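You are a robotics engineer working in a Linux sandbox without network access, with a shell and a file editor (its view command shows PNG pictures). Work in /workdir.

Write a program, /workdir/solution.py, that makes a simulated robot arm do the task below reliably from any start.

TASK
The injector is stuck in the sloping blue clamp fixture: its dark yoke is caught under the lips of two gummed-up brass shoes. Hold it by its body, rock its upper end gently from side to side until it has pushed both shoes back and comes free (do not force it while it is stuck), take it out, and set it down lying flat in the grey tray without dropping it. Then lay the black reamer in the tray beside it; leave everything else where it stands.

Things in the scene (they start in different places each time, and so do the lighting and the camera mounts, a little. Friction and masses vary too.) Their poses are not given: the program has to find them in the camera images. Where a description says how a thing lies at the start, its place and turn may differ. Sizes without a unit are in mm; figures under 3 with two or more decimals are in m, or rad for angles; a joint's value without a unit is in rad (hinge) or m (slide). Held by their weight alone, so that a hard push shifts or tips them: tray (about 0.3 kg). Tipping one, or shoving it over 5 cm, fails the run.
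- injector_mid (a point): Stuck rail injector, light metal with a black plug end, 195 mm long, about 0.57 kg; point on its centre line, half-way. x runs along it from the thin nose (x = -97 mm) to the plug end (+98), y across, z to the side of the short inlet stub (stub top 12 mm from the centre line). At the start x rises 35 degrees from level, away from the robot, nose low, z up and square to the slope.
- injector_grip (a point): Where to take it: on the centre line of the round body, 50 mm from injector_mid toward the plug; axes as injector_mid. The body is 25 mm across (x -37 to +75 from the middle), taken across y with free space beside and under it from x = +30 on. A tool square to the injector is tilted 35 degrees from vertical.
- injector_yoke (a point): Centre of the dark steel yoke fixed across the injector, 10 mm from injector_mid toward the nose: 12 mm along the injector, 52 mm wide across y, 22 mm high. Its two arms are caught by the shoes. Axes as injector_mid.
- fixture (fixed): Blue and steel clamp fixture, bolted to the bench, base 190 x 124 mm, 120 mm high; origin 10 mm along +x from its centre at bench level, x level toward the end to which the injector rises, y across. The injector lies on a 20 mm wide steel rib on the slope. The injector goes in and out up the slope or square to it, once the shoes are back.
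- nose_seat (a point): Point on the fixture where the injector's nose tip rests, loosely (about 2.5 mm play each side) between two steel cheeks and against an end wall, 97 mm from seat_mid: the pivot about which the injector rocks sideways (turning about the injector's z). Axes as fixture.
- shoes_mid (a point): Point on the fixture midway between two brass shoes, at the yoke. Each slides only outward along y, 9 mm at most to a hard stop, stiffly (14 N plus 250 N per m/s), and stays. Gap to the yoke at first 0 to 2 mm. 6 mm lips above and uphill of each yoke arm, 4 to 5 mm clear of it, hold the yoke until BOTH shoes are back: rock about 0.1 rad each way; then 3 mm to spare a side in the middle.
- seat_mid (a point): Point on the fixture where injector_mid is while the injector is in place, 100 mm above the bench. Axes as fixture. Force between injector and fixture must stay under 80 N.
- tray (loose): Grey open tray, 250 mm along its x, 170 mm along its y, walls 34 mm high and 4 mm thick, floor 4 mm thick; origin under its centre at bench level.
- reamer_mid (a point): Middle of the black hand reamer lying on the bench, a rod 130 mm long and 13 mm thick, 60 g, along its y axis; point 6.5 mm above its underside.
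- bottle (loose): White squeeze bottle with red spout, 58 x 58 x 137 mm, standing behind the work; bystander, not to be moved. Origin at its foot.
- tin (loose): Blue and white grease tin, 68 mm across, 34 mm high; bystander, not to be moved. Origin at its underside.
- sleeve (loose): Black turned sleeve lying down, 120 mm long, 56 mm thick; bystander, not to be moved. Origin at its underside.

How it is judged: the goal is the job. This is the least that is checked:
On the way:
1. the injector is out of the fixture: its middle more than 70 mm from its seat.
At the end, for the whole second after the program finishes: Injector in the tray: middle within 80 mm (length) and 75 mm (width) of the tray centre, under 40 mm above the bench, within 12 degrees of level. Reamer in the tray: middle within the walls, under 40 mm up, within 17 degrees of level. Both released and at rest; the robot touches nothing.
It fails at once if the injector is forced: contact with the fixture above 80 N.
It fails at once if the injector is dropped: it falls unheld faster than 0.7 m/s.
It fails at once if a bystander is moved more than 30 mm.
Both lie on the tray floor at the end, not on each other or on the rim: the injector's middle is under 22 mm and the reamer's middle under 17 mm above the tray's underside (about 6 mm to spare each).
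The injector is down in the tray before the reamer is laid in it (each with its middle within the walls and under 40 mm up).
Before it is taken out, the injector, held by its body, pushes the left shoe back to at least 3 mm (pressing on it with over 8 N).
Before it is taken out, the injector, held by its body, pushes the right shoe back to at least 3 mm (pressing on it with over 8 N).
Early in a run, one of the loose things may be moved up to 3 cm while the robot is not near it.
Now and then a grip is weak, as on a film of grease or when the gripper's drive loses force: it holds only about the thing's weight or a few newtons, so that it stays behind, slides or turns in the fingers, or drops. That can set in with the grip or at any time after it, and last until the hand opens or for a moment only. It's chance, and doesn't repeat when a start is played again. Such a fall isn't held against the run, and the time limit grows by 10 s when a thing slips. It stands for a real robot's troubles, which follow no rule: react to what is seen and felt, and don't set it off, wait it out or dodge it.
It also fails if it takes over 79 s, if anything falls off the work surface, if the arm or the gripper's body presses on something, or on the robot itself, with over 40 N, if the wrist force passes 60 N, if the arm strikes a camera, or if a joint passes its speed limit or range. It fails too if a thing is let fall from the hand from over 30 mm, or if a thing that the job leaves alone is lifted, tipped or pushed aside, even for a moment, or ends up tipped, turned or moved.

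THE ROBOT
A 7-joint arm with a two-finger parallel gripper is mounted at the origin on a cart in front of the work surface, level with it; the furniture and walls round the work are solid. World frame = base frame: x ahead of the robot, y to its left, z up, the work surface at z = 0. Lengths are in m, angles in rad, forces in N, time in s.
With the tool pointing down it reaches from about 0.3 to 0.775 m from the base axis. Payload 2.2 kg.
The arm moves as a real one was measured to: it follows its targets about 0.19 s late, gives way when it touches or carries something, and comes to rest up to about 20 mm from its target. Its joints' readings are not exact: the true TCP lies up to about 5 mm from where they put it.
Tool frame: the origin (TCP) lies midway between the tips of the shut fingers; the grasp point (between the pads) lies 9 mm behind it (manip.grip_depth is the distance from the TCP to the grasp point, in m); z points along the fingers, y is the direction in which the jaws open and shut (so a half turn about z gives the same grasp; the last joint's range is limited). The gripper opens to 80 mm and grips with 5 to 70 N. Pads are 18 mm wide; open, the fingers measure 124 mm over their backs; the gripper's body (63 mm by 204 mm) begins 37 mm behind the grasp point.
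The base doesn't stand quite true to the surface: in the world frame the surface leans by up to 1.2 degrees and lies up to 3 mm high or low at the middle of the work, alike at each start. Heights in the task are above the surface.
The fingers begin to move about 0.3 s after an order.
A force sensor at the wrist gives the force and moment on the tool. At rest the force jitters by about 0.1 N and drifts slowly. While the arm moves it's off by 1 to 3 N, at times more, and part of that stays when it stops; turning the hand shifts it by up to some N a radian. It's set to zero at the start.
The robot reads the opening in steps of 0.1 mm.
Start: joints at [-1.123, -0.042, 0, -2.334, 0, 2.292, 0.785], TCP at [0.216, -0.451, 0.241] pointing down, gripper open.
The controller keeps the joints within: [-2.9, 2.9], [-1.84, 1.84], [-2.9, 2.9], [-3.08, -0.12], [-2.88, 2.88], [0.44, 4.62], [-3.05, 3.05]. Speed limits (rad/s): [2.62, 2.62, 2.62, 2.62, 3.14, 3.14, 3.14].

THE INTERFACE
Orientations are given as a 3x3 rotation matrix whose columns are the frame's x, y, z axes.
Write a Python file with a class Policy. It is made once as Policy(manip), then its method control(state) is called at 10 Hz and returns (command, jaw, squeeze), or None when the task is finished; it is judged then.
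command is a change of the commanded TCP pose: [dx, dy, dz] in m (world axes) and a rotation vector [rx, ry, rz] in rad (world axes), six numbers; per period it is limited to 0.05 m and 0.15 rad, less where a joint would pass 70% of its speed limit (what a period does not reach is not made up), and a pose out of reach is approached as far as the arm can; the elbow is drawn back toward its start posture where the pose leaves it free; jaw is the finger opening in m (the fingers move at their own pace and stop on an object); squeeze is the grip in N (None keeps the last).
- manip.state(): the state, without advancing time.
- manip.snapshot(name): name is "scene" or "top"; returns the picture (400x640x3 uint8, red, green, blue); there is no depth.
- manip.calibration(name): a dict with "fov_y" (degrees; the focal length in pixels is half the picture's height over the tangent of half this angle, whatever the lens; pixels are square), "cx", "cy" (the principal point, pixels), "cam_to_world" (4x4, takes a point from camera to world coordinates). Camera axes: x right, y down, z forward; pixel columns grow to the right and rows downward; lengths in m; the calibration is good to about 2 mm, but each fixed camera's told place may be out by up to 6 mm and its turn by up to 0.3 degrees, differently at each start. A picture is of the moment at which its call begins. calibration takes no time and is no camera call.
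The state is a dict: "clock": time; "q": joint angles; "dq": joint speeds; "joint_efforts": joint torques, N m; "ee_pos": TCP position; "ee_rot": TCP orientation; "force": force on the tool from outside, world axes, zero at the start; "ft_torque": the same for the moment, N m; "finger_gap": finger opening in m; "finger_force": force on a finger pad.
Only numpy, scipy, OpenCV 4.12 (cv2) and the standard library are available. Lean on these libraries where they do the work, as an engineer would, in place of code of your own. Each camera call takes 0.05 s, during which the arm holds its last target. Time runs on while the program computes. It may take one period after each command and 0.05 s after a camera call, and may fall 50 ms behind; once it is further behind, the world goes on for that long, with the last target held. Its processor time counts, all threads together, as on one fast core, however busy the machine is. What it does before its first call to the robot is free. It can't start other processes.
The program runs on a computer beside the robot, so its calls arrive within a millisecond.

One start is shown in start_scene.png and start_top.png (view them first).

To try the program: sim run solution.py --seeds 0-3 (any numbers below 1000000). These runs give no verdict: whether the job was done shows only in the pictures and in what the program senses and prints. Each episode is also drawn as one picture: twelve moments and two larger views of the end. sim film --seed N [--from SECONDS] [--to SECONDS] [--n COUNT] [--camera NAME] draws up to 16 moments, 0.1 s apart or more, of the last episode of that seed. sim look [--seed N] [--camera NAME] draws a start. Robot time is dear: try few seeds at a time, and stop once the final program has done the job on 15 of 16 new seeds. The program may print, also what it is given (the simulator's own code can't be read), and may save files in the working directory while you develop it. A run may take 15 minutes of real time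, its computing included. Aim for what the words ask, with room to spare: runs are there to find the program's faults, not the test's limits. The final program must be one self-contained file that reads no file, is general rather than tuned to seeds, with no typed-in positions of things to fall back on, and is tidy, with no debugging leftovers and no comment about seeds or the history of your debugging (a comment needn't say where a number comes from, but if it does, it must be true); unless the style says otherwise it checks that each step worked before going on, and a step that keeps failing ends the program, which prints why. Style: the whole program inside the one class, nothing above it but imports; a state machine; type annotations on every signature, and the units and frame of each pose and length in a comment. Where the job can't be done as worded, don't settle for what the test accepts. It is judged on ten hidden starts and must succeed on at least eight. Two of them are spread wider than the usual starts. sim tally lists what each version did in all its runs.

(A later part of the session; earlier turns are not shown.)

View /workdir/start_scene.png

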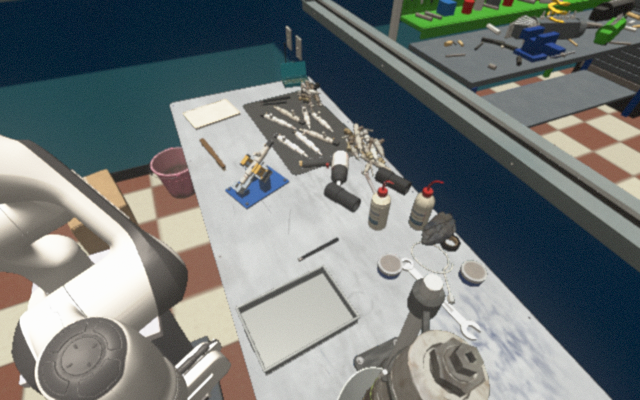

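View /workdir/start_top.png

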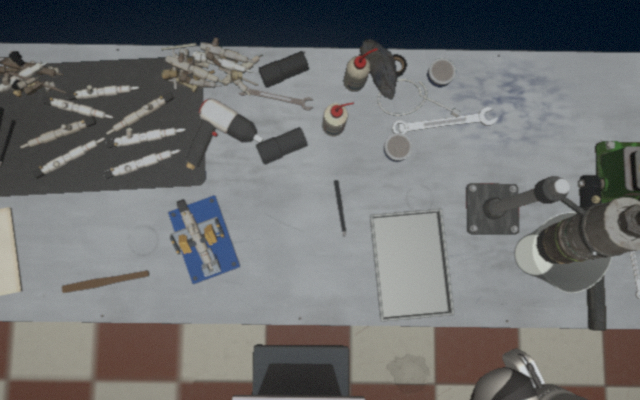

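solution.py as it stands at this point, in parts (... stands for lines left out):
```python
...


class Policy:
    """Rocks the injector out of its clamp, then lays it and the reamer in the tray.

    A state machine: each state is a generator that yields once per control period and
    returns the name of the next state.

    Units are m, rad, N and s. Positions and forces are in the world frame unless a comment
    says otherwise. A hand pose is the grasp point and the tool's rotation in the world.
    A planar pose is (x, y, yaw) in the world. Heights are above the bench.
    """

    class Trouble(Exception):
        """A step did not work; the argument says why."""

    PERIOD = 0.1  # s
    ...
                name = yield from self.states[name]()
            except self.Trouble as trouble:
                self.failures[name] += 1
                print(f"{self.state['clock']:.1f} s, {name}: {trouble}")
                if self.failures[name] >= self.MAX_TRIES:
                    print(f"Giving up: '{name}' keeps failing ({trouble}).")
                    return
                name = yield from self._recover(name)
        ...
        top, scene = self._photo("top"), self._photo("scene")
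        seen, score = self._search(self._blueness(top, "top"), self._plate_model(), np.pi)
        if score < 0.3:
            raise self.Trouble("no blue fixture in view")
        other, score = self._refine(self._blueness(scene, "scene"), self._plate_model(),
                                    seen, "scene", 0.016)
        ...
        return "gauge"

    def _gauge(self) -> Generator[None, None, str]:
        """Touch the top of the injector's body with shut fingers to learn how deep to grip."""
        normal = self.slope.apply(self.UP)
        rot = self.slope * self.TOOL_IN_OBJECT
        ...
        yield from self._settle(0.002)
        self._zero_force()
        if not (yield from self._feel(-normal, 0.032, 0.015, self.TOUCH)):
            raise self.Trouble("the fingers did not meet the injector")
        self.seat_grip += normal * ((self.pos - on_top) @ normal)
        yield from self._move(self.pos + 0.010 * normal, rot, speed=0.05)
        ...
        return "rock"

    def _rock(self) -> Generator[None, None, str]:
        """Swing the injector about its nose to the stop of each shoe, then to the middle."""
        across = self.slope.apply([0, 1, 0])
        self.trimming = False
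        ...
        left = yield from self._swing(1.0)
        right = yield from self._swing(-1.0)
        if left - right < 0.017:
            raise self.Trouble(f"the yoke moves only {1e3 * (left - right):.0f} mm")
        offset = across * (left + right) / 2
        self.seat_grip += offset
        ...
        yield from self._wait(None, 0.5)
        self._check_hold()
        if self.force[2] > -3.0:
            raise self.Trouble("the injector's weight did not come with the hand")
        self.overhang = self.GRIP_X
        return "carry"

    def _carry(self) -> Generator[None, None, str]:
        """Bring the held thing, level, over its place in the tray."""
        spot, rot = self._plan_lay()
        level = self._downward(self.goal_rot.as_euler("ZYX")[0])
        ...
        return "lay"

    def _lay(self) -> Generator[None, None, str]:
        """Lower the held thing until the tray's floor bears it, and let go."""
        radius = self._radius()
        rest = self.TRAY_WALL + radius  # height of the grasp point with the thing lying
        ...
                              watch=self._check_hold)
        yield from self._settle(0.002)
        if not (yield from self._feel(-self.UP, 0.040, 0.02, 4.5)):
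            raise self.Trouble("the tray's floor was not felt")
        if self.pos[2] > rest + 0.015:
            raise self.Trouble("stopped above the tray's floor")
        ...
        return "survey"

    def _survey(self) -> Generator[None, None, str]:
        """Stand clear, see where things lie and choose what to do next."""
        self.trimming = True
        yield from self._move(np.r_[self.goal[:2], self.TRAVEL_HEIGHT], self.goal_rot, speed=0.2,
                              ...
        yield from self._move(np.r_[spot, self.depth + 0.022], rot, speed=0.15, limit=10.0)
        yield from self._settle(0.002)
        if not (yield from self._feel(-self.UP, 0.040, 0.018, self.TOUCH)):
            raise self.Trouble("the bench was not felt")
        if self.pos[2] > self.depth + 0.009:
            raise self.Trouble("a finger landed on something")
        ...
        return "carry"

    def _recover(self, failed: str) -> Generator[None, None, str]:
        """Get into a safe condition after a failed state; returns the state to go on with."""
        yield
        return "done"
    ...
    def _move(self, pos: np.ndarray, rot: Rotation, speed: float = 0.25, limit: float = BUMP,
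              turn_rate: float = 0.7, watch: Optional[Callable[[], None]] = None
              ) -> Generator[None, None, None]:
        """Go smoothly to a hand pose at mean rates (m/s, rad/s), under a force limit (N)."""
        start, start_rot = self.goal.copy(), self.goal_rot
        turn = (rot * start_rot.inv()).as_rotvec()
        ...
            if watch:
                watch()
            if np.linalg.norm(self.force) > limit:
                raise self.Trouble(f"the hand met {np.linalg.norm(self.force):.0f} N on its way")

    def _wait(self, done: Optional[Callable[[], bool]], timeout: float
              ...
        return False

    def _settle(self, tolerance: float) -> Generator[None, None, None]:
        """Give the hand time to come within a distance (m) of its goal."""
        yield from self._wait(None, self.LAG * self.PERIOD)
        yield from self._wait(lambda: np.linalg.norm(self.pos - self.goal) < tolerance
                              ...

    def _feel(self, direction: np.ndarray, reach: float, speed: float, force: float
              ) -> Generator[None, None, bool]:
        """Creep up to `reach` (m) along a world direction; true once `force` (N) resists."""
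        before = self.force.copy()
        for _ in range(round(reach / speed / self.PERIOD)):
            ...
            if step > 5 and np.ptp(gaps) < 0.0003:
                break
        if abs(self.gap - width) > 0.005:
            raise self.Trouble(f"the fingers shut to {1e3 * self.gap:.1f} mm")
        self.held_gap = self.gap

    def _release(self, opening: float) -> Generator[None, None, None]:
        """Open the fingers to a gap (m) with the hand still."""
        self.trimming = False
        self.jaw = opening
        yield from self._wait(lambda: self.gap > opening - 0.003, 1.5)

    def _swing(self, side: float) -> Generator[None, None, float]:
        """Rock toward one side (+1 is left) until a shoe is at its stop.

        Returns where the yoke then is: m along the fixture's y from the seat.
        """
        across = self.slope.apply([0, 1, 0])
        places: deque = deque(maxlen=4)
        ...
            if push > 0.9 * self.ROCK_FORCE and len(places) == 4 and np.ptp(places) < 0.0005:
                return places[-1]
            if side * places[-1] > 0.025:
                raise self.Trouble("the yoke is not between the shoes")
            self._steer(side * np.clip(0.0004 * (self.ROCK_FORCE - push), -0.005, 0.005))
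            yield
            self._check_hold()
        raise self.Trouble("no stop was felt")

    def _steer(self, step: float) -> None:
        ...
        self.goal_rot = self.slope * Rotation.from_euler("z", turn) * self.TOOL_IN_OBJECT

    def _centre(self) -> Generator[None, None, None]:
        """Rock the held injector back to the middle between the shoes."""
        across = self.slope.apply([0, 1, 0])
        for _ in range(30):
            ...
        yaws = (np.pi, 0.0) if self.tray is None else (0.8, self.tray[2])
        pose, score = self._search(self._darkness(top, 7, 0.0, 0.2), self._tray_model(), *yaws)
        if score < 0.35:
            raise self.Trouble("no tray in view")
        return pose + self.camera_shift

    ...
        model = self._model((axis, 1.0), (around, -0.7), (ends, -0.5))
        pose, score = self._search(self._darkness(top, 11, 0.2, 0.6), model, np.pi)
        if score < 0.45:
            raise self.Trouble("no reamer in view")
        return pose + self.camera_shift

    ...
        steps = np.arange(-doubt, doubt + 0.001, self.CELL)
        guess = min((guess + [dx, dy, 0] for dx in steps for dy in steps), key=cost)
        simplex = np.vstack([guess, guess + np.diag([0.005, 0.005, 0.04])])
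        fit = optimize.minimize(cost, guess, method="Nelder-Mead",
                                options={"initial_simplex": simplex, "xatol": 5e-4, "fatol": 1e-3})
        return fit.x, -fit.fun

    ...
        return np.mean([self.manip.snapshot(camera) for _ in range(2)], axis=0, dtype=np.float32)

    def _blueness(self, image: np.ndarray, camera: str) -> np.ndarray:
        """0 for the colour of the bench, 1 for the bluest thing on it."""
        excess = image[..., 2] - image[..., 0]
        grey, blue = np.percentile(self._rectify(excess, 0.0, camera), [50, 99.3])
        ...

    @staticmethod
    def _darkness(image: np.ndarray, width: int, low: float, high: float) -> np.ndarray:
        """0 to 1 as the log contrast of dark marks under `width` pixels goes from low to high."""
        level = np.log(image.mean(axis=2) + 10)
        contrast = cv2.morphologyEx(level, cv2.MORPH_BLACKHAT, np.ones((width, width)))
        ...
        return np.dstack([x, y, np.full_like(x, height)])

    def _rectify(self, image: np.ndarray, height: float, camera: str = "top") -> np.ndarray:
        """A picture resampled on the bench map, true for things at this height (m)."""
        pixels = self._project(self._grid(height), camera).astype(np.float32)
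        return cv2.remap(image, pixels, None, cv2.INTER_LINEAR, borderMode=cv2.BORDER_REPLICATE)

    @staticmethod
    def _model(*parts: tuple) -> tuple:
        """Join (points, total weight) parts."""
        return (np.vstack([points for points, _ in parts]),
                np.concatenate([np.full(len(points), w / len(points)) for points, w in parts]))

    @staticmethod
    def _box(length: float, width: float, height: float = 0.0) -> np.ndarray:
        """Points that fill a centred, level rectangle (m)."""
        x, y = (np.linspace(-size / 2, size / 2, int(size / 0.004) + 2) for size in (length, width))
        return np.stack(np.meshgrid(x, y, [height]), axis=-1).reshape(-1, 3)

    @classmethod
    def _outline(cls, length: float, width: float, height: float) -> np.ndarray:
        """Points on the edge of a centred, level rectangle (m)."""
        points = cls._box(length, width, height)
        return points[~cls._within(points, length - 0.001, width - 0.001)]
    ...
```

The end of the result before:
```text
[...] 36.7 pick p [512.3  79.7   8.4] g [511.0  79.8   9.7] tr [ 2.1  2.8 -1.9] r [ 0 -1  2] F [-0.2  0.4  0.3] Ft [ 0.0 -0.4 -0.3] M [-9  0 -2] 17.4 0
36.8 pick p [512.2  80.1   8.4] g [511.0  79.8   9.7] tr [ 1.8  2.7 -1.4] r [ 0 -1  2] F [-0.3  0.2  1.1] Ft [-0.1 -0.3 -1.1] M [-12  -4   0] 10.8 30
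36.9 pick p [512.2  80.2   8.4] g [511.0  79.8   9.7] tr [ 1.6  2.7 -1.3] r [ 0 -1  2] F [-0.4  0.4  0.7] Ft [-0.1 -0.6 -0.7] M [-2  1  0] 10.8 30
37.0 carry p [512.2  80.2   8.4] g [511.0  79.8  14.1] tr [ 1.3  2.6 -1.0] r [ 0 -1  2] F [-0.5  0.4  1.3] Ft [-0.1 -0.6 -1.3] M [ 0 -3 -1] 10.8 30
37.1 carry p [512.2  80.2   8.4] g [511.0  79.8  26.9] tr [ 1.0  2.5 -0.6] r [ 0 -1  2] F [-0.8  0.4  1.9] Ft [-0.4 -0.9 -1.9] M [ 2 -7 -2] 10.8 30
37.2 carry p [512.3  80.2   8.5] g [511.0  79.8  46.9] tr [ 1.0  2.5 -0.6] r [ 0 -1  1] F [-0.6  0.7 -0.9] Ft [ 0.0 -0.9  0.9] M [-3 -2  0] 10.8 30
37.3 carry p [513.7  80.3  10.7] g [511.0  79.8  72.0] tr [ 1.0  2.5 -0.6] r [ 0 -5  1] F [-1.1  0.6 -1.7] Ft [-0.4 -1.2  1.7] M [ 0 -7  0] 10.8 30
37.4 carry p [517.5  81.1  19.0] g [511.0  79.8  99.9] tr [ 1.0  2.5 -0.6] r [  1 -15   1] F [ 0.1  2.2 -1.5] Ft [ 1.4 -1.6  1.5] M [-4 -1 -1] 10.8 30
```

```bash
cd /workdir; cp solution.py v1.py; cat > solution.py <<'E'
import itertools
from collections import Counter, deque
from typing import Any, Callable, Generator, Optional

import cv2
import numpy as np
from scipy import ndimage, optimize
from scipy.spatial.transform import Rotation


class Policy:
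    """Rocks the injector out of its clamp, then lays it and the reamer in the tray.

    A state machine: each state is a generator that yields once per control period and
    returns the name of the next state. When all goes well the order is
        locate, gauge, grip, rock, extract, carry, lay, survey, pick, carry, lay, survey.
    A state that fails raises Trouble, and `_recover` chooses where to go on.

    Units are m, rad, N and s. Positions and forces are in the world frame unless a comment
    says otherwise. A hand pose is the grasp point and the tool's rotation in the world.
    A thing's pose is (x, y, yaw) in the world, with its frame level at bench height, or
    (x, y, yaw, z, rise) where its frame is raised to z and its x axis rises by `rise`.
    """

    class Trouble(Exception):
        """A step did not work; the argument says why."""

    PERIOD = 0.1  # s
    LAG = 3  # periods from a command to the motion it causes
    MAX_TRIES = 4  # failures of one state that end the program

    UP = np.array([0.0, 0.0, 1.0])
    TOOL_IN_THING = Rotation.from_euler("x", np.pi)  # tool x along the thing, z into it

    # Bench map (m, world): rows along x, columns along y.
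    CELL = 0.004
    MAP_X = np.arange(0.26, 0.86, CELL)
    MAP_Y = np.arange(-0.56, 0.56, CELL)

    # Fixture (m, rad), in a level frame under the centre of its base plate.
    PLATE = (0.190, 0.124)
    PLATE_TOP = 0.006
    SEAT_HEIGHT = 0.100
    SLOPE = np.radians(35.0)
    TALL_PARTS = ((-0.040, 0.025, 0.064), (-0.095, 0.035, 0.022))  # x from, x to, half width

    # Injector (m), in its own frame, with the origin at its middle.
    INJECTOR_LENGTH = 0.195
    GRIP_X = 0.050
    PLUG_X = 0.087
    YOKE_X = -0.010
    NOSE_X = -0.097
    YOKE = (0.012, 0.052)
    BODY_RADIUS = 0.0125

    # Reamer and tray (m), each in its own frame, x along its length.
    ROD_LENGTH = 0.130
    ROD_RADIUS = 0.0065
    TRAY = (0.250, 0.170)
    TRAY_WALL = 0.004
    TRAY_HEIGHT = 0.034
    LANE = 0.026  # the injector is laid this far to one side of the tray's centre line

    # Hand (m).
    PALM = (0.063, 0.204)  # along tool x and y
    FINGER = (0.020, 0.022)  # one finger, along tool x and y
    TAKE_PLAY = 0.030  # opening beyond a thing's width before taking it
    RELEASE_PLAY = 0.014  # the same on letting go
    TRAVEL_HEIGHT = 0.20  # world z of the grasp point, above the bottle and the fixture
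    LOOKOUT = np.array([0.28, 0.20, 0.21])  # world; the arm hides the work from neither camera

    # Forces (N).
    TOUCH = 2.5
    BUMP = 18.0
    ROCK_FORCE = 24.0
    SQUEEZE = {"injector": 70.0, "reamer": 30.0}

    def __init__(self, manip: Any) -> None:
        self.manip = manip
        self.depth = float(manip.grip_depth)  # m, from the TCP back to the grasp point
        self.cameras = {name: manip.calibration(name) for name in ("top", "scene")}
        self.camera_error = {name: np.zeros(3) for name in self.cameras}  # m, world
        self.states = {
            "locate": self._locate, "gauge": self._gauge, "grip": self._grip,
            "rock": self._rock, "extract": self._extract, "carry": self._carry,
            "lay": self._lay, "survey": self._survey, "pick": self._pick,
        }
        self.failures: Counter = Counter()
        self.machine = self._run()

        self.jaw = 0.0  # m
        self.squeeze = 20.0  # N
        self.history: deque = deque(maxlen=self.LAG)  # the last commanded hand poses
        self.trim = np.zeros(3)  # m, world; added to the goal to cancel sag and friction
        self.trim_turn = np.zeros(3)  # rad, world; the same for the rotation
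        self.trimming = True  # off while the hand is meant to give way
        self.tare = np.zeros(3)  # N, world; the force read with the hand free and empty

        self.tray: Optional[np.ndarray] = None  # pose
        self.thing = "injector"  # what is being worked on
        self.overhang = 0.0  # m along tool x, from the held thing's middle to the grasp point
        self.seated = True  # the injector lies in the fixture's seat
        self.freed = False  # both shoes are back

    # ------------------------------------------------------------------ control loop

    def control(self, state: dict) -> Optional[tuple]:
        self.state = state
        self.rot = Rotation.from_matrix(state["ee_rot"])
        self.pos = state["ee_pos"] - self.depth * state["ee_rot"][:, 2]  # grasp point
        self.force = state["force"] - self.tare
        self.gap = state["finger_gap"]
        if not self.history:
            self.goal, self.goal_rot = self.pos.copy(), self.rot  # the wanted hand pose
            self.history.extend([(self.pos.copy(), self.rot)] * self.LAG)
        try:
            next(self.machine)
        except StopIteration:
            return None
        return self._command(), self.jaw, self.squeeze

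    def _command(self) -> np.ndarray:
        """Change of the commanded TCP pose (m, rad, world) that brings the hand to its goal."""
        (old, old_rot), (last, last_rot) = self.history[0], self.history[-1]
        slow = np.linalg.norm(last - old) < 0.015 and (last_rot * old_rot.inv()).magnitude() < 0.04
        if self.trimming and slow:
            self.trim += 0.4 * (np.clip(old - self.pos, -0.1, 0.1) - self.trim)
            missing = np.clip((old_rot * self.rot.inv()).as_rotvec(), -0.3, 0.3)
            self.trim_turn += 0.2 * (missing - self.trim_turn)
        pos, rot = self.goal + self.trim, Rotation.from_rotvec(self.trim_turn) * self.goal_rot
        self.history.append((pos, rot))
        tip = self.depth * self.UP
        shift = pos + rot.apply(tip) - last - last_rot.apply(tip)
        return np.r_[shift, (rot * last_rot.inv()).as_rotvec()]

    def _run(self) -> Generator[None, None, None]:
        name = "locate"
        while name != "done":
            try:
                name = yield from self.states[name]()
            except self.Trouble as trouble:
                self.failures[name] += 1
                print(f"{self.state['clock']:.1f} s, {name}: {trouble}")
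                if self.failures[name] >= self.MAX_TRIES:
                    print(f"Giving up: '{name}' keeps failing ({trouble}).")
                    return
                name = yield from self._recover(name)
        print("The injector and the reamer lie in the tray.")

    # ------------------------------------------------------------------ states

    def _locate(self) -> Generator[None, None, str]:
        """Find the fixture, halving the two cameras' disagreement, and the tray."""
        yield
        self.view = self._photo("top")
        model = self._plate_model()
        self.fixture, score = self._search(self._blueness(self.view, "top"), model, np.pi)
        if score < 0.3:
            raise self.Trouble("no blue fixture in view")
        steps = np.arange(-0.016, 0.017, self.CELL)
        guesses = [self.fixture + [dx, dy, 0] for dx in steps for dy in steps]
        other, score = self._fit({"scene": self._blueness(self._photo("scene"), "scene")},
                                 model, guesses)
        if score > 0.2:
            half = np.r_[(other - self.fixture)[:2] / 2, 0.0]
            self.camera_error["top"] += half
            self.camera_error["scene"] -= half
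            self.fixture += half
        self.tray = self._find_tray(self.view)
        self._aim(self._seat(), self.GRIP_X)
        return "gauge"

    def _gauge(self) -> Generator[None, None, str]:
        """Touch the top of the injector's body with shut fingers to learn how deep to grip."""
        normal = self.axes.apply(self.UP)
        rot = self.axes * self.TOOL_IN_THING
        on_top = self.grip_point + (self.BODY_RADIUS + self.depth) * normal
        above = on_top + 0.09 * normal
        above[2] = max(above[2], self.TRAVEL_HEIGHT)
        self.jaw = 0.0
        yield from self._move(above, self._downward(self.axes.as_euler("ZYX")[0]))
        yield from self._move(on_top + 0.045 * normal, rot, speed=0.15, turn_rate=0.45)
        yield from self._settle(0.006)
        yield from self._move(on_top + 0.014 * normal, rot, speed=0.06, limit=10.0)
        yield from self._settle(0.002)
        self._zero_force()
        if not (yield from self._feel(-normal, 0.028, 0.015, self.TOUCH)):
            raise self.Trouble("the fingers did not meet the injector")
        self.grip_point += normal * ((self.pos - on_top) @ normal)
        yield from self._move(self.pos + 0.010 * normal, rot, speed=0.05)
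        return "grip"

    def _grip(self) -> Generator[None, None, str]:
        """Take the injector by its body, giving way sideways as the fingers shut."""
        self.jaw = 2 * self.BODY_RADIUS + self.TAKE_PLAY
        yield from self._wait(1.5, lambda: self.gap > self.jaw - 0.012)
        yield from self._move(self.grip_point, self.axes * self.TOOL_IN_THING, speed=0.05)
        yield from self._settle(0.002)
        self._zero_force()
        yield from self._shut()
        return "rock" if self.seated else "extract"

    def _rock(self) -> Generator[None, None, str]:
        """Swing the injector about its nose to the stop of each shoe, then to the middle."""
        if not self.freed:
            left = yield from self._swing(1.0)
            right = yield from self._swing(-1.0)
            if left - right < 0.018:
                raise self.Trouble(f"the yoke moves only {1e3 * (left - right):.0f} mm")
            # The middle between the stops shows the cameras' sideways error.
            error = self.axes.apply([0, (left + right) / 2, 0])
            self.grip_point += error
            self.fixture[:2] += error[:2]
            self.tray[:2] += error[:2]
            for name in self.camera_error:
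                self.camera_error[name] += error
            self.freed = True
        yield from self._centre()
        return "extract"

    def _extract(self) -> Generator[None, None, str]:
        """Lift the injector square to itself, stopping if a lip still holds it."""
        along, _, normal = self.axes.as_matrix().T
        self._update_tray()
        start = self.goal.copy()
        for rise, speed in ((0.018 * normal, 0.02), (0.050 * normal + 0.008 * along, 0.05)):
            yield from self._move(start + rise, self.goal_rot, speed=speed, limit=16.0,
                                  watch=self._check_hold)
        yield from self._wait(0.5)
        self._check_hold()
        if self.force[2] > -3.0:
            raise self.Trouble("the injector's weight did not come with the hand")
        return "carry"

    def _carry(self) -> Generator[None, None, str]:
        """Bring the held thing, level, over its place in the tray."""
        pose = self._plan_injector_place() if self.thing == "injector" else self._plan_rod_place()[0]
        level = self._downward(self.goal_rot.as_euler("ZYX")[0])
        yield from self._move(np.r_[self.goal[:2], self.TRAVEL_HEIGHT], level, speed=0.2,
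                              turn_rate=0.45, watch=self._check_hold)
        yield from self._move(np.r_[pose[:2], self.TRAVEL_HEIGHT], self._downward(pose[2]),
                              watch=self._check_hold)
        yield from self._settle(0.008)
        return "lay"

    def _lay(self) -> Generator[None, None, str]:
        """Lower the held thing until the tray's floor bears it, and let go."""
        rest = self.TRAY_WALL + max(self._radius(), self.depth)  # world z of the grasp point
        yield from self._move(np.r_[self.goal[:2], rest + 0.018], self.goal_rot, speed=0.12,
                              watch=self._check_hold)
        yield from self._settle(0.003)
        self._check_hold()
        if not (yield from self._feel(-self.UP, 0.040, 0.018, 4.5)):
            raise self.Trouble("the tray's floor was not felt")
        if self.pos[2] > rest + 0.008:
            # One end is down first: a lighter grip lets the thing turn flat in the fingers.
            self.squeeze = 15.0
            yield from self._wait(0.5)
            yield from self._feel(-self.UP, self.pos[2] - rest + 0.015, 0.018, 6.0)
        if self.pos[2] > rest + 0.020:
            raise self.Trouble(f"the {self.thing} stops above the tray's floor")
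        yield from self._release(2 * self._radius() + self.RELEASE_PLAY)
        return "survey"

    def _survey(self) -> Generator[None, None, str]:
        """Stand clear, see where things lie and choose what to do next."""
        yield from self._move(np.r_[self.goal[:2], self.TRAVEL_HEIGHT], self.goal_rot, speed=0.2,
                              limit=30.0)
        yield from self._move(self.LOOKOUT, self.TOOL_IN_THING)
        yield from self._wait(0.3)
        self.view = self._photo("top")
        self.tray = self._find_tray(self.view)
        if self._holding():
            self.squeeze = self.SQUEEZE[self.thing]
            return "carry"
        self._zero_force()
        self.injector, laid = self._find_injector()
        if laid:
            self.thing, self.overhang = "reamer", 0.0
            self.reamer = self._find_reamer()
            if self._reamer_is_laid():
                return "done"
            if self._plan_rod_place()[1] > 0.0:
                return "pick"
        self.thing = "injector"
        self._plan_injector_grip()
        return "gauge"

    def _pick(self) -> Generator[None, None, str]:
        """Take the reamer, with the fingertips just above what it lies on."""
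        pose, self.overhang = self._plan_rod_grip()
        rot = self._downward(pose[2])
        self.jaw = 2 * self.ROD_RADIUS + self.TAKE_PLAY
        yield from self._move(np.r_[pose[:2], self.TRAVEL_HEIGHT], rot)
        yield from self._settle(0.005)
        yield from self._move(np.r_[pose[:2], self.depth + 0.018], rot, speed=0.12, limit=10.0)
        yield from self._settle(0.003)
        if not (yield from self._feel(-self.UP, 0.036, 0.014, self.TOUCH)):
            raise self.Trouble("the bench was not felt")
        self.goal = self.goal + 0.005 * self.UP  # takes up the arm's friction, unloading the tips
        yield from self._shut()
        return "carry"

    def _recover(self, failed: str) -> Generator[None, None, str]:
        """Get into a safe condition after a failed state; returns the state to go on with."""
        if failed == "locate":
            return failed
        opening = 2 * self._radius() + self.TAKE_PLAY
        try:
            if failed == "rock":
                yield from self._centre()
                yield from self._release(opening)
                return "grip"
            if failed == "extract":
                stuck = self.seated and np.linalg.norm(self.force) > 10.0
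                self.freed = self.freed and not stuck
                if self._holding():
                    yield from self._put_back()
                yield from self._release(opening)
                if stuck:
                    return "grip"
            else:
                self.goal, self.goal_rot = self.pos.copy(), self.rot
                if failed in ("grip", "pick"):
                    yield from self._release(opening)
            yield from self._move(self.goal - self.goal_rot.apply([0, 0, 0.04]), self.goal_rot,
                                  speed=0.08, limit=35.0)
        except self.Trouble as trouble:
            print(f"While backing off: {trouble}")
        return "survey"

    # ------------------------------------------------------------------ motion

    def _move(self, pos: np.ndarray, rot: Rotation, speed: float = 0.25, turn_rate: float = 0.7,
              limit: float = BUMP, watch: Optional[Callable[[], None]] = None
              ) -> Generator[None, None, None]:
        """Go smoothly to a hand pose at mean rates (m/s, rad/s), under a force limit (N)."""
        start, start_rot = self.goal.copy(), self.goal_rot
        turn = (rot * start_rot.inv()).as_rotvec()
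        duration = max(np.linalg.norm(pos - start) / speed, np.linalg.norm(turn) / turn_rate, 0.4)
        for step, phase in enumerate(np.linspace(0, np.pi, int(duration / self.PERIOD) + 2)[1:]):
            self.trimming = self.trimming or step >= self.LAG
            share = (1 - np.cos(phase)) / 2
            self.goal = start + share * (pos - start)
            self.goal_rot = Rotation.from_rotvec(share * turn) * start_rot
            yield
            if watch:
                watch()
            if np.linalg.norm(self.force) > limit:
                raise self.Trouble(f"the hand met {np.linalg.norm(self.force):.0f} N on its way")

    def _wait(self, timeout: float, done: Optional[Callable[[], bool]] = None
              ) -> Generator[None, None, None]:
        """Hold the goal for a time (s), or until the condition is true."""
        for _ in range(round(timeout / self.PERIOD)):
            yield
            if done and done():
                return

    def _settle(self, tolerance: float) -> Generator[None, None, None]:
        """Give the hand time to come within a distance (m) of its goal."""
        for step in range(20):
            yield
            error = np.linalg.norm(self.pos - self.goal)
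            if np.linalg.norm(self.force) > self.BUMP:
                raise self.Trouble("the hand is blocked")
            if step >= self.LAG and error < tolerance + (0.005 if step > 12 else 0.0):
                return
        raise self.Trouble(f"the hand stays {1e3 * error:.0f} mm from its goal")

    def _feel(self, direction: np.ndarray, reach: float, speed: float, force: float
              ) -> Generator[None, None, bool]:
        """Creep up to `reach` (m) along a world direction; true once `force` (N) resists."""
        before = self.force.copy()
        for _ in range(round(reach / speed / self.PERIOD)):
            self.goal = self.goal + direction * speed * self.PERIOD
            yield
            if (before - self.force) @ direction > force:
                self.goal = self.goal + direction * ((self.pos - self.goal) @ direction)
                self.trimming = False
                return True
        return False

    def _shut(self) -> Generator[None, None, None]:
        """Shut the fingers on the thing, yielding along the line of the jaws."""
        across = self.goal_rot.apply([0, 1, 0])
        self.trimming = False
        self.jaw, self.squeeze = 0.0, self.SQUEEZE[self.thing]
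        gaps: deque = deque(maxlen=3)
        for step in range(30):
            yield
            push = self.force @ across
            if abs(push) > 1.5:
                self.goal = self.goal + across * np.clip(0.0003 * push, -0.002, 0.002)
            gaps.append(self.gap)
            if step > 5 and np.ptp(gaps) < 0.0003:
                break
        if abs(self.gap - 2 * self._radius()) > 0.006:
            raise self.Trouble(f"the fingers shut to {1e3 * self.gap:.1f} mm")

    def _release(self, opening: float) -> Generator[None, None, None]:
        """Open the fingers to a gap (m) with the hand still."""
        self.trimming = False
        self.jaw = opening
        yield from self._wait(0.4)
        yield from self._wait(1.2, lambda: self.gap > opening - 0.003)

    def _swing(self, side: float) -> Generator[None, None, float]:
        """Rock toward one side (+1 is left) until a shoe is at its stop.

        Returns where the yoke then is: m along the fixture's y from where it was expected.
        """
        across = self.axes.apply([0, 1, 0])
        places: deque = deque(maxlen=4)
        for _ in range(60):
            turn = (self.axes.inv() * self.rot * self.TOOL_IN_THING).as_rotvec()[2]
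            places.append((self.pos - self.grip_point) @ across - turn * (self.GRIP_X - self.YOKE_X))
            push = -side * (self.force @ across)
            if push > 0.9 * self.ROCK_FORCE and len(places) == 4 and np.ptp(places) < 0.0005:
                return places[-1]
            if side * places[-1] > 0.028:
                raise self.Trouble("the yoke is not between the shoes")
            if abs(self.gap - 2 * self.BODY_RADIUS) > 0.004:
                raise self.Trouble("the grip gave way")
            self._steer(side * np.clip(0.0004 * (self.ROCK_FORCE - push), -0.005, 0.005))
            yield
        raise self.Trouble("no stop was felt")

    def _steer(self, step: float) -> None:
        """Shift the goal (m) along the fixture's y, turning about the injector's nose.

        In the other two directions the hand gives way, so the injector stays in its seat.
        """
        along, across, normal = self.axes.as_matrix().T
        self.goal = self.goal + step * across
        for axis in (along, normal):
            self.goal += axis * np.clip(0.0001 * (self.force @ axis - 1.0), -0.001, 0.001)
        turn = (self.pos - self.grip_point) @ across / (self.GRIP_X - self.NOSE_X)
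        self.goal_rot = self.axes * Rotation.from_euler("z", turn) * self.TOOL_IN_THING

    def _centre(self) -> Generator[None, None, None]:
        """Rock the held injector back to the middle between the shoes."""
        across = self.axes.apply([0, 1, 0])
        while abs(error := (self.grip_point - self.goal) @ across) > 0.0005:
            self._steer(np.clip(error, -0.007, 0.007))
            yield
        yield from self._wait(self.LAG * self.PERIOD)
        slack = self.goal - self.pos
        slack -= across * (slack @ across)
        self.goal, self.trim = self.goal - slack, self.trim + slack
        self.goal_rot = self.axes * self.TOOL_IN_THING
        self.trimming = True
        yield from self._wait(1.5, lambda: abs((self.pos - self.grip_point) @ across) < 0.0012)

    def _put_back(self) -> Generator[None, None, None]:
        """Lower the injector toward where it was taken, until something bears it."""
        way = self.grip_point - self.goal
        steps = int(np.linalg.norm(way) / 0.003) + 1
        for _ in range(steps):
            self.goal = self.goal + way / steps
            yield
            if self.force[2] > 4.0:
                break
        yield from self._wait(self.LAG * self.PERIOD)

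    def _zero_force(self) -> None:
        self.tare = self.state["force"].copy()
        self.force = np.zeros(3)

    def _holding(self) -> bool:
        return self.jaw == 0.0 and self.gap > 0.004

    def _check_hold(self) -> None:
        if not self._holding():
            raise self.Trouble(f"the {self.thing} slipped out of the fingers")

    def _radius(self) -> float:
        return self.BODY_RADIUS if self.thing == "injector" else self.ROD_RADIUS

    def _downward(self, yaw: float) -> Rotation:
        """Rotation of a vertical tool with its x at this world yaw."""
        return Rotation.from_euler("z", yaw) * self.TOOL_IN_THING

    # ------------------------------------------------------------------ planning

    def _seat(self) -> np.ndarray:
        """Pose of the injector in the fixture."""
        return np.r_[self.fixture, self.SEAT_HEIGHT, self.SLOPE]

    def _aim(self, pose: np.ndarray, grip_x: float) -> None:
        """Set the grip on an injector at this pose, `grip_x` (m) along it from its middle."""
        self.grip_point = self._place([[grip_x, 0, 0]], pose)[0]
        self.axes = Rotation.from_euler("ZY", [pose[2], -pose[4]])  # the injector's, world
        self.overhang = grip_x
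        if not self.seated and np.cos(pose[2]) < 0:
            self.axes = self.axes * Rotation.from_euler("z", np.pi)
            self.overhang = -grip_x

    def _plan_injector_grip(self) -> None:
        """Aim at the injector where the survey found it, with the most room for the hand."""
        seat = self._seat()
        self.seated = bool(np.linalg.norm((self.injector - seat)[[0, 1, 3]]) < 0.012
                           and np.abs(self.injector - seat)[[2, 4]].max() < 0.17)
        if self.seated:
            self._aim(seat, self.GRIP_X)
            return
        tall, low = self._clearance_maps()
        fingers = self._fingers(2 * self.BODY_RADIUS + self.TAKE_PLAY)

        def merit(grip_x: float) -> float:
            pose = np.r_[self._place([[grip_x, 0, 0]], self.injector)[0, :2], self.injector[2]]
            return (min(self._room(tall, self._box(*self.PALM), pose), 0.02)
                    + min(self._room(low, fingers, pose), 0.01) - 0.1 * abs(grip_x - 0.035))

        self._aim(self.injector, max((0.015, 0.025, 0.035, 0.045, 0.055, 0.062), key=merit))

    def _plan_injector_place(self) -> np.ndarray:
        """Level pose of the hand over the side of the tray that leaves the palm most room."""
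        tall, _ = self._clearance_maps()
        palm = self._box(*self.PALM)
        inward = -np.sign(self.tray[1])

        def merit(side: float) -> float:
            both = np.vstack([palm + [self.overhang, side * self.LANE, 0],
                              palm - [0, side * 1.5 * self.LANE, 0]])
            return min(self._room(tall, both, self.tray), 0.025)

        spot = [self.overhang, max((inward, -inward), key=merit) * self.LANE, 0]
        return np.r_[self._place([spot], self.tray)[0, :2], self.tray[2]]

    def _plan_rod_grip(self) -> tuple:
        """Level pose of the hand with the most room, and its distance (m) from the rod's middle.

        Where the palm would not fit, the jaws come in askew and turn the rod as they shut.
        """
        tall, low = self._clearance_maps(self.injector)
        palm, rod = self._box(*self.PALM), self._box(self.ROD_LENGTH, 2 * self.ROD_RADIUS)
        fingers = self._fingers(2 * self.ROD_RADIUS + self.TAKE_PLAY)
        options = []
        for shift, skew in itertools.product(np.arange(-0.04, 0.041, 0.01),
                                             np.radians([0, -12, 12, -24, 24, -36, 36])):
            pose = np.r_[self._place([[shift, 0, 0]], self.reamer)[0, :2], self.reamer[2] + skew]
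            room = (min(self._room(tall, palm, pose), 0.022)
                    + min(self._room(low, fingers, pose), 0.010)
                    + min(self._room(low, rod - [shift, 0, 0], pose), 0.005))
            options.append((room - 0.1 * abs(shift) - 0.015 * abs(skew), pose, shift))
        return max(options, key=lambda option: option[0])[1:]

    def _plan_rod_place(self) -> tuple:
        """Level pose of the hand that lays the rod beside the injector, and the room (m) there."""
        tall, low = self._clearance_maps(self.injector)
        palm = self._outline(*self.PALM, 0.0)
        load = np.vstack([self._outline(self.ROD_LENGTH, 2 * self.ROD_RADIUS, 0.0),
                          self._fingers(2 * self.ROD_RADIUS + self.RELEASE_PLAY)
                          + [self.overhang, 0, 0]])
        options = []
        for x, y in itertools.product(np.arange(-0.04, 0.041, 0.01), np.arange(-0.06, 0.061, 0.004)):
            middle = np.r_[self._place([[x, y, 0]], self.tray)[0, :2], self.tray[2]]
            pose = np.r_[self._place([[self.overhang, 0, 0]], middle)[0, :2], self.tray[2]]
            room = self._room(low, load, middle)
            merit = room + min(self._room(tall, palm, pose), 0.02) - 0.02 * abs(x)
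            options.append((merit, pose, room))
        return max(options, key=lambda option: option[0])[1:]

    def _clearance_maps(self, injector: Optional[np.ndarray] = None) -> tuple:
        """Bench maps of the signed distance (m) to what the palm, and the fingers, could hit."""
        grid = self._grid(0.0)
        brightness = self._rectify(self.view, 0.03).max(axis=2)
        dark = (brightness < 0.55 * np.median(brightness)).astype(np.uint8)
        tall = cv2.morphologyEx(dark, cv2.MORPH_OPEN, np.ones((8, 8))) > 0

        local = self._local(grid, self.tray)
        tall &= ~self._within(local, *np.add(self.TRAY, 0.01))
        low = (self._within(local, *self.TRAY)
               & ~self._within(local, *np.subtract(self.TRAY, 3 * self.TRAY_WALL)))

        local = self._local(grid, self.fixture)
        tall &= ~self._within(local, *np.add(self.PLATE, 0.03))
        low |= self._within(local, *self.PLATE)
        for start, end, half in self.TALL_PARTS:
            tall |= self._within(local - [(start + end) / 2, 0], end - start, 2 * half)

        r, g, b = cv2.split(self._rectify(self.view, 0.12))  # at the height of the bottle's cap
        red = (np.minimum(r - g, r - 2 * g + b) > 25).astype(np.uint8)
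        cap = cv2.morphologyEx(red, cv2.MORPH_OPEN, np.ones((3, 3)))
        tall |= cv2.dilate(cap, cv2.getStructuringElement(cv2.MORPH_ELLIPSE, (11, 11))) > 0

        if injector is not None:
            low |= self._on_injector(grid, injector)
        return tuple(self.CELL * (ndimage.distance_transform_edt(~mask)
                                  - ndimage.distance_transform_edt(mask))
                     for mask in (tall, tall | low))

    def _room(self, distances: np.ndarray, points: np.ndarray, pose: np.ndarray) -> float:
        """Least clearance (m) of points given in the frame of a pose."""
        cells = (self._place(points, pose)[:, :2] - [self.MAP_X[0], self.MAP_Y[0]]) / self.CELL
        return float(ndimage.map_coordinates(distances, cells.T, order=1, mode="nearest").min())

    def _fingers(self, opening: float) -> np.ndarray:
        """Footprint (m, tool frame) of the fingers at this opening."""
        return self._box(self.FINGER[0], opening + 2 * self.FINGER[1])

    def _on_injector(self, points: np.ndarray, pose: np.ndarray) -> np.ndarray:
        """Which world points are over an injector lying at this pose."""
        local = self._local(points, pose)
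        return (self._within(local, self.INJECTOR_LENGTH, 2 * self.BODY_RADIUS)
                | self._within(local - [self.YOKE_X, 0], *self.YOKE))

    def _inside_tray(self, points: np.ndarray) -> bool:
        """Whether all these world points are over the tray's floor."""
        floor = np.subtract(self.TRAY, 2 * self.TRAY_WALL)
        return bool(self._within(self._local(points, self.tray), *floor).all())

    def _reamer_is_laid(self) -> bool:
        axis = self._place(self._box(self.ROD_LENGTH - 0.008, 0.0), self.reamer)
        return self._inside_tray(axis) and not self._on_injector(axis, self.injector).any()

    # ------------------------------------------------------------------ finding things
    # A model is (points, weights), with the points (m) in the thing's frame. Its score at a
    # pose is the weighted sum of a feature picture at the points: 1 for a perfect match.

    def _find_tray(self, top: np.ndarray) -> np.ndarray:
        """Pose of the tray, by the upright faces of its walls, which look dark."""
        size, height = np.subtract(self.TRAY, 1.5 * self.TRAY_WALL), self.TRAY_HEIGHT / 2
        model = self._model((self._outline(*size, height), 1.0),
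                            (self._outline(*(size - 0.02), height), -0.5),
                            (self._outline(*(size + 0.02), height), -0.5))
        yaws = (np.pi, 0.0) if self.tray is None else (0.8, self.tray[2])
        pose, score = self._search(self._darkness(top, 7, 0.0, 0.2), model, *yaws)
        if score < 0.4:
            raise self.Trouble("no tray in view")
        return pose

    def _update_tray(self) -> None:
        """Look at the tray again, as it may have been moved, unless the arm hides it."""
        top = self._photo("top")
        try:
            pose = self._find_tray(top)
        except self.Trouble:
            return
        if np.linalg.norm(pose[:2] - self.tray[:2]) < 0.06:
            self.tray, self.view = pose, top

    def _find_reamer(self) -> np.ndarray:
        """Pose of the reamer, a dark bar with clear space round it."""
        ends = [self._box(0.012, 0.004, self.ROD_RADIUS) + [x, 0, 0] for x in (-0.072, 0.072)]
        model = self._model((self._box(0.112, 0.004, self.ROD_RADIUS), 1.0),
                            (self._outline(0.140, 0.028, self.ROD_RADIUS), -0.7),
                            (np.vstack(ends), -0.5))
        pose, score = self._search(self._darkness(self.view, 11, 0.2, 0.6), model, np.pi)
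        if score < 0.45:
            raise self.Trouble("no reamer in view")
        return pose

    def _find_injector(self) -> tuple:
        """Pose of the injector, and whether it lies on the tray's floor."""
        top = self._darkness(self.view, 15, 0.1, 0.4)
        model = self._injector_model()

        def from_above(height: float, rise: float) -> tuple:
            points = self._place(model[0], np.array([0, 0, 0, height, rise]))
            pose, score = self._search(top, (points, model[1]), 2 * np.pi)
            return np.r_[pose, height, rise], score

        flat, score = from_above(self.TRAY_WALL + self.BODY_RADIUS, 0.0)
        extent = np.vstack([self._box(self.INJECTOR_LENGTH, 0.0),
                            self._box(*self.YOKE) + [self.YOKE_X, 0, 0]])
        if score > 0.4 and self._inside_tray(self._place(extent, flat)):
            return flat, True

        # Elsewhere it may lean on something: the second camera tells its height and rise.
        views = {"top": top, "scene": self._darkness(self._photo("scene"), 15, 0.1, 0.4)}
        eye = np.asarray(self.cameras["top"]["cam_to_world"])[:3, 3]
        fits = [self._fit(views, model, [self._seat()])]
        for pose in (flat, from_above(self.SEAT_HEIGHT, 0.7)[0]):
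            guesses = []
            for z, rise in itertools.product(np.arange(0.012, 0.15, 0.006), np.arange(-0.9, 1, 0.15)):
                xy = eye[:2] + (pose[:2] - eye[:2]) * (eye[2] - z) / (eye[2] - pose[3])
                if z + self.NOSE_X * abs(np.sin(rise)) > 0:
                    guesses.append(np.r_[xy, pose[2], z, rise])
            fits.append(self._fit(views, model, guesses))
        pose, score = max(fits, key=lambda fit: fit[1])
        if score < 0.3:
            raise self.Trouble("no injector in view")
        return pose, False

    def _injector_model(self) -> tuple:
        """Dark plug and yoke arms, with a light body between and clear space round them."""
        plug, yoke = np.array([self.PLUG_X, 0, 0]), np.array([self.YOKE_X, 0, 0])
        arms = [self._box(0.006, 0.008) + yoke + [0, y, 0] for y in (-0.019, 0.019)]
        return self._model((self._box(0.014, 0.012) + plug, 0.5), (np.vstack(arms), 0.5),
                           (self._box(0.150, 0.004) - [0.010, 0, 0], -0.7),
                           (self._outline(0.036, 0.034, 0.0) + plug, -0.3),
                           (self._outline(0.026, 0.066, 0.0) + yoke, -0.3))

    def _plate_model(self) -> tuple:
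        """Blue just inside the edge of the fixture's plate, and not blue just outside."""
        return self._model((self._outline(*np.subtract(self.PLATE, 0.006), self.PLATE_TOP), 1.0),
                           (self._outline(*np.add(self.PLATE, 0.006), self.PLATE_TOP), -1.0))

    def _search(self, feature: np.ndarray, model: tuple, span: float, about: float = 0.0) -> tuple:
        """Best level pose in a top picture, yaw within `about` +- span / 2, and its score."""
        points, weights = model
        flat = self._rectify(cv2.GaussianBlur(feature, (0, 0), 0.8), points[:, 2].mean())
        half = int(np.linalg.norm(points[:, :2], axis=1).max() / self.CELL) + 1
        edges = (np.arange(-half, half + 2) - 0.5) * self.CELL
        peaks = []
        for yaw in about + np.arange(-span / 2, span / 2, 2.0 / half):
            turned = self._place(points, np.array([0, 0, yaw]))
            kernel = np.histogram2d(turned[:, 0], turned[:, 1], edges, weights=weights)[0]
            scores = cv2.filter2D(flat, -1, np.float32(kernel), borderType=cv2.BORDER_CONSTANT)
            _, score, _, (column, row) = cv2.minMaxLoc(scores)
            peaks.append((score, self.MAP_X[row], self.MAP_Y[column], yaw))
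        fits = [self._fit({"top": feature}, model, [np.array(peak[1:])])
                for peak in sorted(peaks)[-3:]]
        return max(fits, key=lambda fit: fit[1])

    def _fit(self, views: dict, model: tuple, guesses: list) -> tuple:
        """The best guess at a pose, refined, and its mean score over the cameras' features."""
        points, weights = model
        smooth = {name: cv2.GaussianBlur(feature, (0, 0), 0.7) for name, feature in views.items()}

        def cost(pose: np.ndarray) -> float:
            world = self._place(points, pose)
            return -np.mean([weights @ ndimage.map_coordinates(
                feature, self._project(world, name).T[::-1], order=1)
                for name, feature in smooth.items()])

        guess = min(guesses, key=cost)
        steps = np.diag([0.005, 0.005, 0.04, 0.005, 0.08][:len(guess)])
        fit = optimize.minimize(cost, guess, method="Nelder-Mead", options={
            "initial_simplex": np.vstack([guess, guess + steps]), "xatol": 1e-3, "fatol": 1e-3})
        return fit.x, -fit.fun

    # ------------------------------------------------------------------ pictures and geometry

    def _photo(self, camera: str) -> np.ndarray:
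        """Mean of two pictures, to lessen the noise."""
        return np.mean([self.manip.snapshot(camera) for _ in range(2)], axis=0, dtype=np.float32)

    def _blueness(self, image: np.ndarray, camera: str) -> np.ndarray:
        """0 for the colour of the bench, 1 for the bluest thing on it."""
        excess = image[..., 2] - image[..., 0]
        grey, blue = np.percentile(self._rectify(excess, 0.0, camera), [50, 99.3])
        return np.clip((excess - grey) / max(blue - grey, 25.0), 0, 1).astype(np.float32)

    @staticmethod
    def _darkness(image: np.ndarray, width: int, low: float, high: float) -> np.ndarray:
        """0 to 1 as the log contrast of dark marks under `width` pixels goes from low to high."""
        level = np.log(image.max(axis=2) + 10)
        contrast = cv2.morphologyEx(level, cv2.MORPH_BLACKHAT, np.ones((width, width)))
        return np.clip((contrast - low) / (high - low), 0, 1)

    def _project(self, points: np.ndarray, camera: str) -> np.ndarray:
        """World points (m) to pixels (column, row)."""
        calibration = self.cameras[camera]
        pose = np.asarray(calibration["cam_to_world"])
        local = (points - pose[:3, 3] - self.camera_error[camera]) @ pose[:3, :3]
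        focal = 200.0 / np.tan(np.radians(calibration["fov_y"]) / 2)
        return focal * local[..., :2] / local[..., 2:] + [calibration["cx"], calibration["cy"]]

    def _grid(self, height: float) -> np.ndarray:
        """World points (m) of the bench map's cells at this height."""
        x, y = np.meshgrid(self.MAP_X, self.MAP_Y, indexing="ij")
        return np.dstack([x, y, np.full_like(x, height)])

    def _rectify(self, image: np.ndarray, height: float, camera: str = "top") -> np.ndarray:
        """A picture resampled on the bench map, true for things at this height (m)."""
        pixels = self._project(self._grid(height), camera).astype(np.float32)
        return cv2.remap(image, pixels, None, cv2.INTER_LINEAR, borderMode=cv2.BORDER_REPLICATE)

    @staticmethod
    def _model(*parts: tuple) -> tuple:
        """Join (points, total weight) parts."""
        return (np.vstack([points for points, _ in parts]),
                np.concatenate([np.full(len(points), w / len(points)) for points, w in parts]))

    @staticmethod
    def _box(length: float, width: float, height: float = 0.0) -> np.ndarray:
        """Points that fill a centred, level rectangle (m)."""
        x, y = (np.linspace(-size / 2, size / 2, int(size / 0.004) + 2) for size in (length, width))
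        return np.stack(np.meshgrid(x, y, [height]), axis=-1).reshape(-1, 3)

    @classmethod
    def _outline(cls, length: float, width: float, height: float) -> np.ndarray:
        """Points on the edge of a centred, level rectangle (m)."""
        points = cls._box(length, width, height)
        return points[~cls._within(points, length - 0.001, width - 0.001)]

    @staticmethod
    def _within(points: np.ndarray, length: float, width: float) -> np.ndarray:
        """Which points lie in a centred rectangle (m)."""
        return (np.abs(points[..., 0]) < length / 2) & (np.abs(points[..., 1]) < width / 2)

    @staticmethod
    def _place(points: Any, pose: np.ndarray) -> np.ndarray:
        """Points (m) from the frame of a thing's pose to the world."""
        x, y, yaw, z, rise = np.r_[pose, 0.0, 0.0][:5]
        return Rotation.from_euler("ZY", [yaw, -rise]).apply(points) + [x, y, z]

    @staticmethod
    def _local(points: np.ndarray, pose: np.ndarray) -> np.ndarray:
        """x, y (m) of world points in the level frame of a thing's pose."""
        cos, sin = np.cos(pose[2]), np.sin(pose[2])
        return (points[..., :2] - pose[:2]) @ np.array([[cos, -sin], [sin, cos]])
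E
cat > off.py <<'E'
from u import *
import time,sys,glob
from solution import Policy
np.set_printoptions(precision=2,suppress=True,linewidth=200)
class M:
    grip_depth=.0088
    def __init__(s,d): s.d=d;s.i=0
    def calibration(s,n): return s.d[n+'_c']
    def snapshot(s,n): s.i+=1;return s.d[n][s.i%len(s.d[n])]
class P(Policy):
    def _search(s,*a):
        r=super()._search(*a);s.sc.append(r[1]);return r
    def _fit(s,v,*a):
        r=super()._fit(v,*a)
        if len(v)==2: s.sc.append(-r[1])
        return r
if __name__=='__main__':
  for k in range(36):
    d=load(k);p=P(M(d));p.sc=[]
    list(p._locate());p.reamer=p._find_reamer();t=time.process_time()
    try: inj,laid=p._find_injector()
    except Exception as e: inj,laid=p._seat()*0,e
    t=time.process_time()-t
    p.injector=np.r_[p.tray,0,0];pose,sh=p._plan_rod_grip();tall,_=p._clearance_maps()
    # false reamer score: paint it out
    u=p._project(p._place(p._outline(.14,.024,0)[[0,-1]]*[1,0,1],p.reamer),'top').astype(int);cv2.line(p.view,tuple(u[0]),tuple(u[1]),np.median(p.view[150:300,200:400],(0,1)).tolist(),12)
    try:p._find_reamer()
    except Exception: pass
    print(k,np.array(p.sc),laid,(inj-p._seat())*[1e3,1e3,57,1e3,57],round(t,1),round(sh,2),round(np.degrees(pose[2]-p.reamer[2])),round(p._room(tall,p._box(*p.PALM),pose),3))
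  for f in glob.glob('logs/*.pk'):
    D=pickle.load(open(f,'rb'));T=[q[2] for q in D['pics'] if q[1]=='top'];S=[q[2] for q in D['pics'] if q[1]=='scene']
    d=dict(top=[T[0]],scene=[S[0]],top_c=D['cam']['top'],scene_c=D['cam']['scene']);p=P(M(d));p.sc=[];list(p._locate())
    p.view=T[-2].astype(np.float32);p.tray=p._find_tray(p.view);p.injector,l=p._find_injector();p.overhang=0;t=time.process_time();pose,room=p._plan_rod_place()
    print(f,np.array(p.sc),l,p._local(p.injector,p.tray)*1e3,p._local(pose,p.tray)*1e3,room,time.process_time()-t)
E
OMP_NUM_THREADS=1 python3 off.py
```

```text
0 [ 0.51  0.72  0.92  0.81 -0.58  0.77 -0.57 -0.58  0.73] False [-5.21 -0.35  0.02  6.96 -6.04] 1.6 0.0 0 0.048
1 [ 0.5   0.78  0.93  0.82 -0.66  0.78 -0.65 -0.65  0.67] False [-3.47 -1.5   0.29  1.   -0.49] 1.5 0.0 0 0.068
2 [ 0.51  0.87  0.92  0.76 -0.63  0.7  -0.49 -0.63  0.76] False [-3.76 -1.11 -0.09  2.66 -0.81] 1.6 0.0 0 0.083
3 [ 0.53  0.86  0.94  0.82 -0.67  0.78 -0.71 -0.59  0.64] False [  1.02 -28.04  22.12  10.79  -5.99] 1.5 0.0 0 0.057
4 [ 0.51  0.79  0.91  0.72 -0.49  0.57 -0.53 -0.49  0.73] False [  3.59  25.28 -21.81  17.37  -9.48] 1.6 0.01 0 0.022
5 [ 0.54  0.75  0.91  0.82 -0.57  0.77 -0.59 -0.57  0.69] False [ 16.79  36.35 -19.48 -58.05 -29.64] 1.7 0.03 -36 0.02
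6 [ 0.55  0.85  0.93  0.84 -0.65  0.79 -0.69 -0.59  0.64] False [  2.01 -28.7   21.71  10.88  -6.65] 1.5 0.0 0 0.047
7 [ 0.54  0.74  0.93  0.73 -0.57  0.6  -0.57 -0.32  0.61] False [-4.95  3.39 -2.91  6.52 -7.86] 1.6 0.0 0 0.048
8 [ 0.5   0.83  0.92  0.73 -0.59  0.73 -0.56 -0.49  0.63] False [-6.42  2.68 -3.31  2.57 -5.53] 1.7 0.0 0 0.078
9 [ 0.49  0.8   0.93  0.79 -0.65  0.77 -0.67 -0.64  0.59] False [ -5.73 -27.25  20.31  10.01  -5.5 ] 1.4 0.0 0 0.11
10 [ 0.53  0.65  0.93  0.78 -0.68  0.75 -0.7  -0.68  0.66] False [  8.94 -26.23  21.46  11.61 -10.01] 1.5 0.02 24 0.023
11 [ 0.53  0.65  0.93  0.77 -0.5   0.74 -0.46 -0.51  0.86] False [ 20.27  21.08 -27.72  10.19  -0.89] 1.4 0.0 0 0.034
12 [ 0.54  0.78  0.93  0.72 -0.64  0.72 -0.59 -0.61  0.69] False [-5.18 -2.78  0.54  5.68 -4.09] 1.7 0.0 0 0.087
13 [ 0.5   0.85  0.92  0.78 -0.64  0.73 -0.7  -0.55  0.65] False [  3.64 -26.92  21.45  12.39  -8.37] 1.6 0.0 0 0.091
14 [ 0.47  0.79  0.93  0.77 -0.61  0.7  -0.64 -0.51  0.65] False [-10.77 538.26 100.48 -88.41 -31.11] 1.4 0.0 0 0.05
15 [ 0.54  0.8   0.93  0.75 -0.55  0.59 -0.55 -0.3   0.79] False [-1.8   1.76 -5.49  6.97  1.23] 1.3 0.04 0 0.024
16 [ 0.55  0.81  0.92  0.83 -0.6   0.77 -0.69 -0.53  0.66] False [  5.07 -28.2   20.9    9.03 -12.62] 1.6 0.0 0 0.032
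17 [ 0.52  0.8   0.93  0.8  -0.64  0.75 -0.64 -0.6   0.64] False [-2.91 -0.64 -0.07  1.33 -1.06] 1.5 0.0 0 0.059
18 [ 0.56  0.78  0.93  0.77 -0.61  0.8  -0.54 -0.6   0.67] False [-5.34  0.99 -0.09  6.76 -8.88] 1.4 0.0 0 0.025
19 [ 0.56  0.65  0.92  0.78 -0.58  0.74 -0.5  -0.58  0.62] False [-3.42  1.91 -3.43  8.35 -3.62] 1.2 0.03 0 0.025
20 [ 0.52  0.84  0.91  0.83 -0.63  0.77 -0.65 -0.6   0.62] False [ -9.65 -26.8   19.3   15.81 -11.4 ] 1.2 0.0 0 0.066
21 [ 0.54  0.84  0.92  0.78 -0.53  0.76 -0.57 -0.54  0.69] False [-12.41  25.47 -20.93  13.72 -10.52] 1.6 0.0 0 0.036
22 [ 0.53  0.62  0.94  0.82 -0.61  0.79 -0.63 -0.59  0.57] False [ -7.59  26.8  -19.86  11.53  -8.94] 1.5 0.0 0 0.069
23 [ 0.53  0.66  0.93  0.71 -0.63  0.58 -0.63 -0.46  0.9 ] False [-6.52 -0.23  0.71  8.51 -8.34] 1.3 0.0 0 0.015
24 [ 0.54  0.79  0.93  0.8  -0.66  0.76 -0.58 -0.66  0.74] False [-4.22  1.32 -1.46  6.9  -5.59] 1.2 0.0 0 0.031
25 [ 0.53  0.7   0.93  0.76 -0.68  0.76 -0.68 -0.68  0.68] False [  8.05 -26.94  21.06  11.55  -9.88] 1.7 0.01 0 0.03
26 [ 0.53  0.76  0.92  0.75 -0.58  0.77 -0.52 -0.5   0.59] False [-6.87  2.79 -2.42  4.01 -7.93] 1.7 0.04 -24 0.024
27 [ 0.51  0.83  0.93  0.85 -0.58  0.77 -0.61 -0.57  0.58] False [ -1.91  32.84 -13.39 -32.86 -50.18] 1.8 -0.04 24 0.02
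28 [ 0.55  0.81  0.93  0.8  -0.66  0.75 -0.68 -0.62  0.66] False [  4.69 -27.74  20.87  13.19 -10.86] 1.6 0.02 0 0.021
29 [ 0.52  0.82  0.93  0.72 -0.68  0.79 -0.45 -0.68  0.64] False [-3.44 -1.5  -0.39  4.48 -3.2 ] 1.2 -0.03 -12 0.025
30 [ 0.56  0.72  0.91  0.79 -0.54  0.78 -0.47 -0.5   0.58] False [-2.68  1.01 -2.8   3.35  1.43] 1.6 -0.02 0 0.022
31 [ 0.52  0.52  0.94  0.76 -0.68  0.78 -0.69 -0.61  0.64] False [  1.19 -27.26  21.52  11.31  -6.48] 1.4 0.0 0 0.074
32 [ 0.56  0.84  0.91  0.74 -0.54  0.73 -0.53 -0.52  0.61] False [-7.25  1.33 -2.71  0.81 -8.51] 1.7 0.0 0 0.072
33 [ 0.51  0.87  0.92  0.83 -0.62  0.76 -0.65 -0.62  0.62] False [ -2.43  26.72 -19.89  16.47  -9.97] 1.6 0.04 0 0.026
34 [ 0.52  0.81  0.92  0.8  -0.62  0.73 -0.53 -0.47  0.66] False [-3.44 -0.88 -0.96  5.   -1.22] 1.7 0.0 0 0.066
35 [ 0.53  0.69  0.92  0.73 -0.64  0.61 -0.64 -0.37  0.7 ] False [ -9.15 -23.73  19.06  39.41 -30.78] 1.7 -0.01 0 0.022
logs/4440521.pk [0.5  0.79 0.78 0.8 ] True [ -8.92 -29.89] [20. 32.] 0.013813272307381908 0.22016994799999168
logs/4298798.pk [0.51 0.79 0.79 0.91] True [-7.24 25.55] [ 10. -32.] 0.01014343731226391 0.23978227700000332
logs/4452069.pk [0.51 0.87 0.86 0.92] True [ -5.25 -27.75] [20. 32.] 0.011801891306458971 0.16300999300000285
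logs/4442062.pk [0.51 0.72 0.73 0.87] True [-1.55 20.44] [ 20. -36.] 0.008580458911471453 0.1535289199999994
logs/4268281.pk [0.54 0.74 0.74 0.93] True [-4.   27.29] [ 40. -32.] 0.013217522093147296 0.16653884400000152
logs/4188961.pk [0.53 0.75 0.74 0.93] True [-6.31 27.71] [ 20. -32.] 0.01184724540178769 0.17732182899999316
logs/4459900.pk [0.53 0.86 0.87 0.92] True [ -7.57 -28.98] [20. 32.] 0.013472757468984013 0.19335700499999575
```

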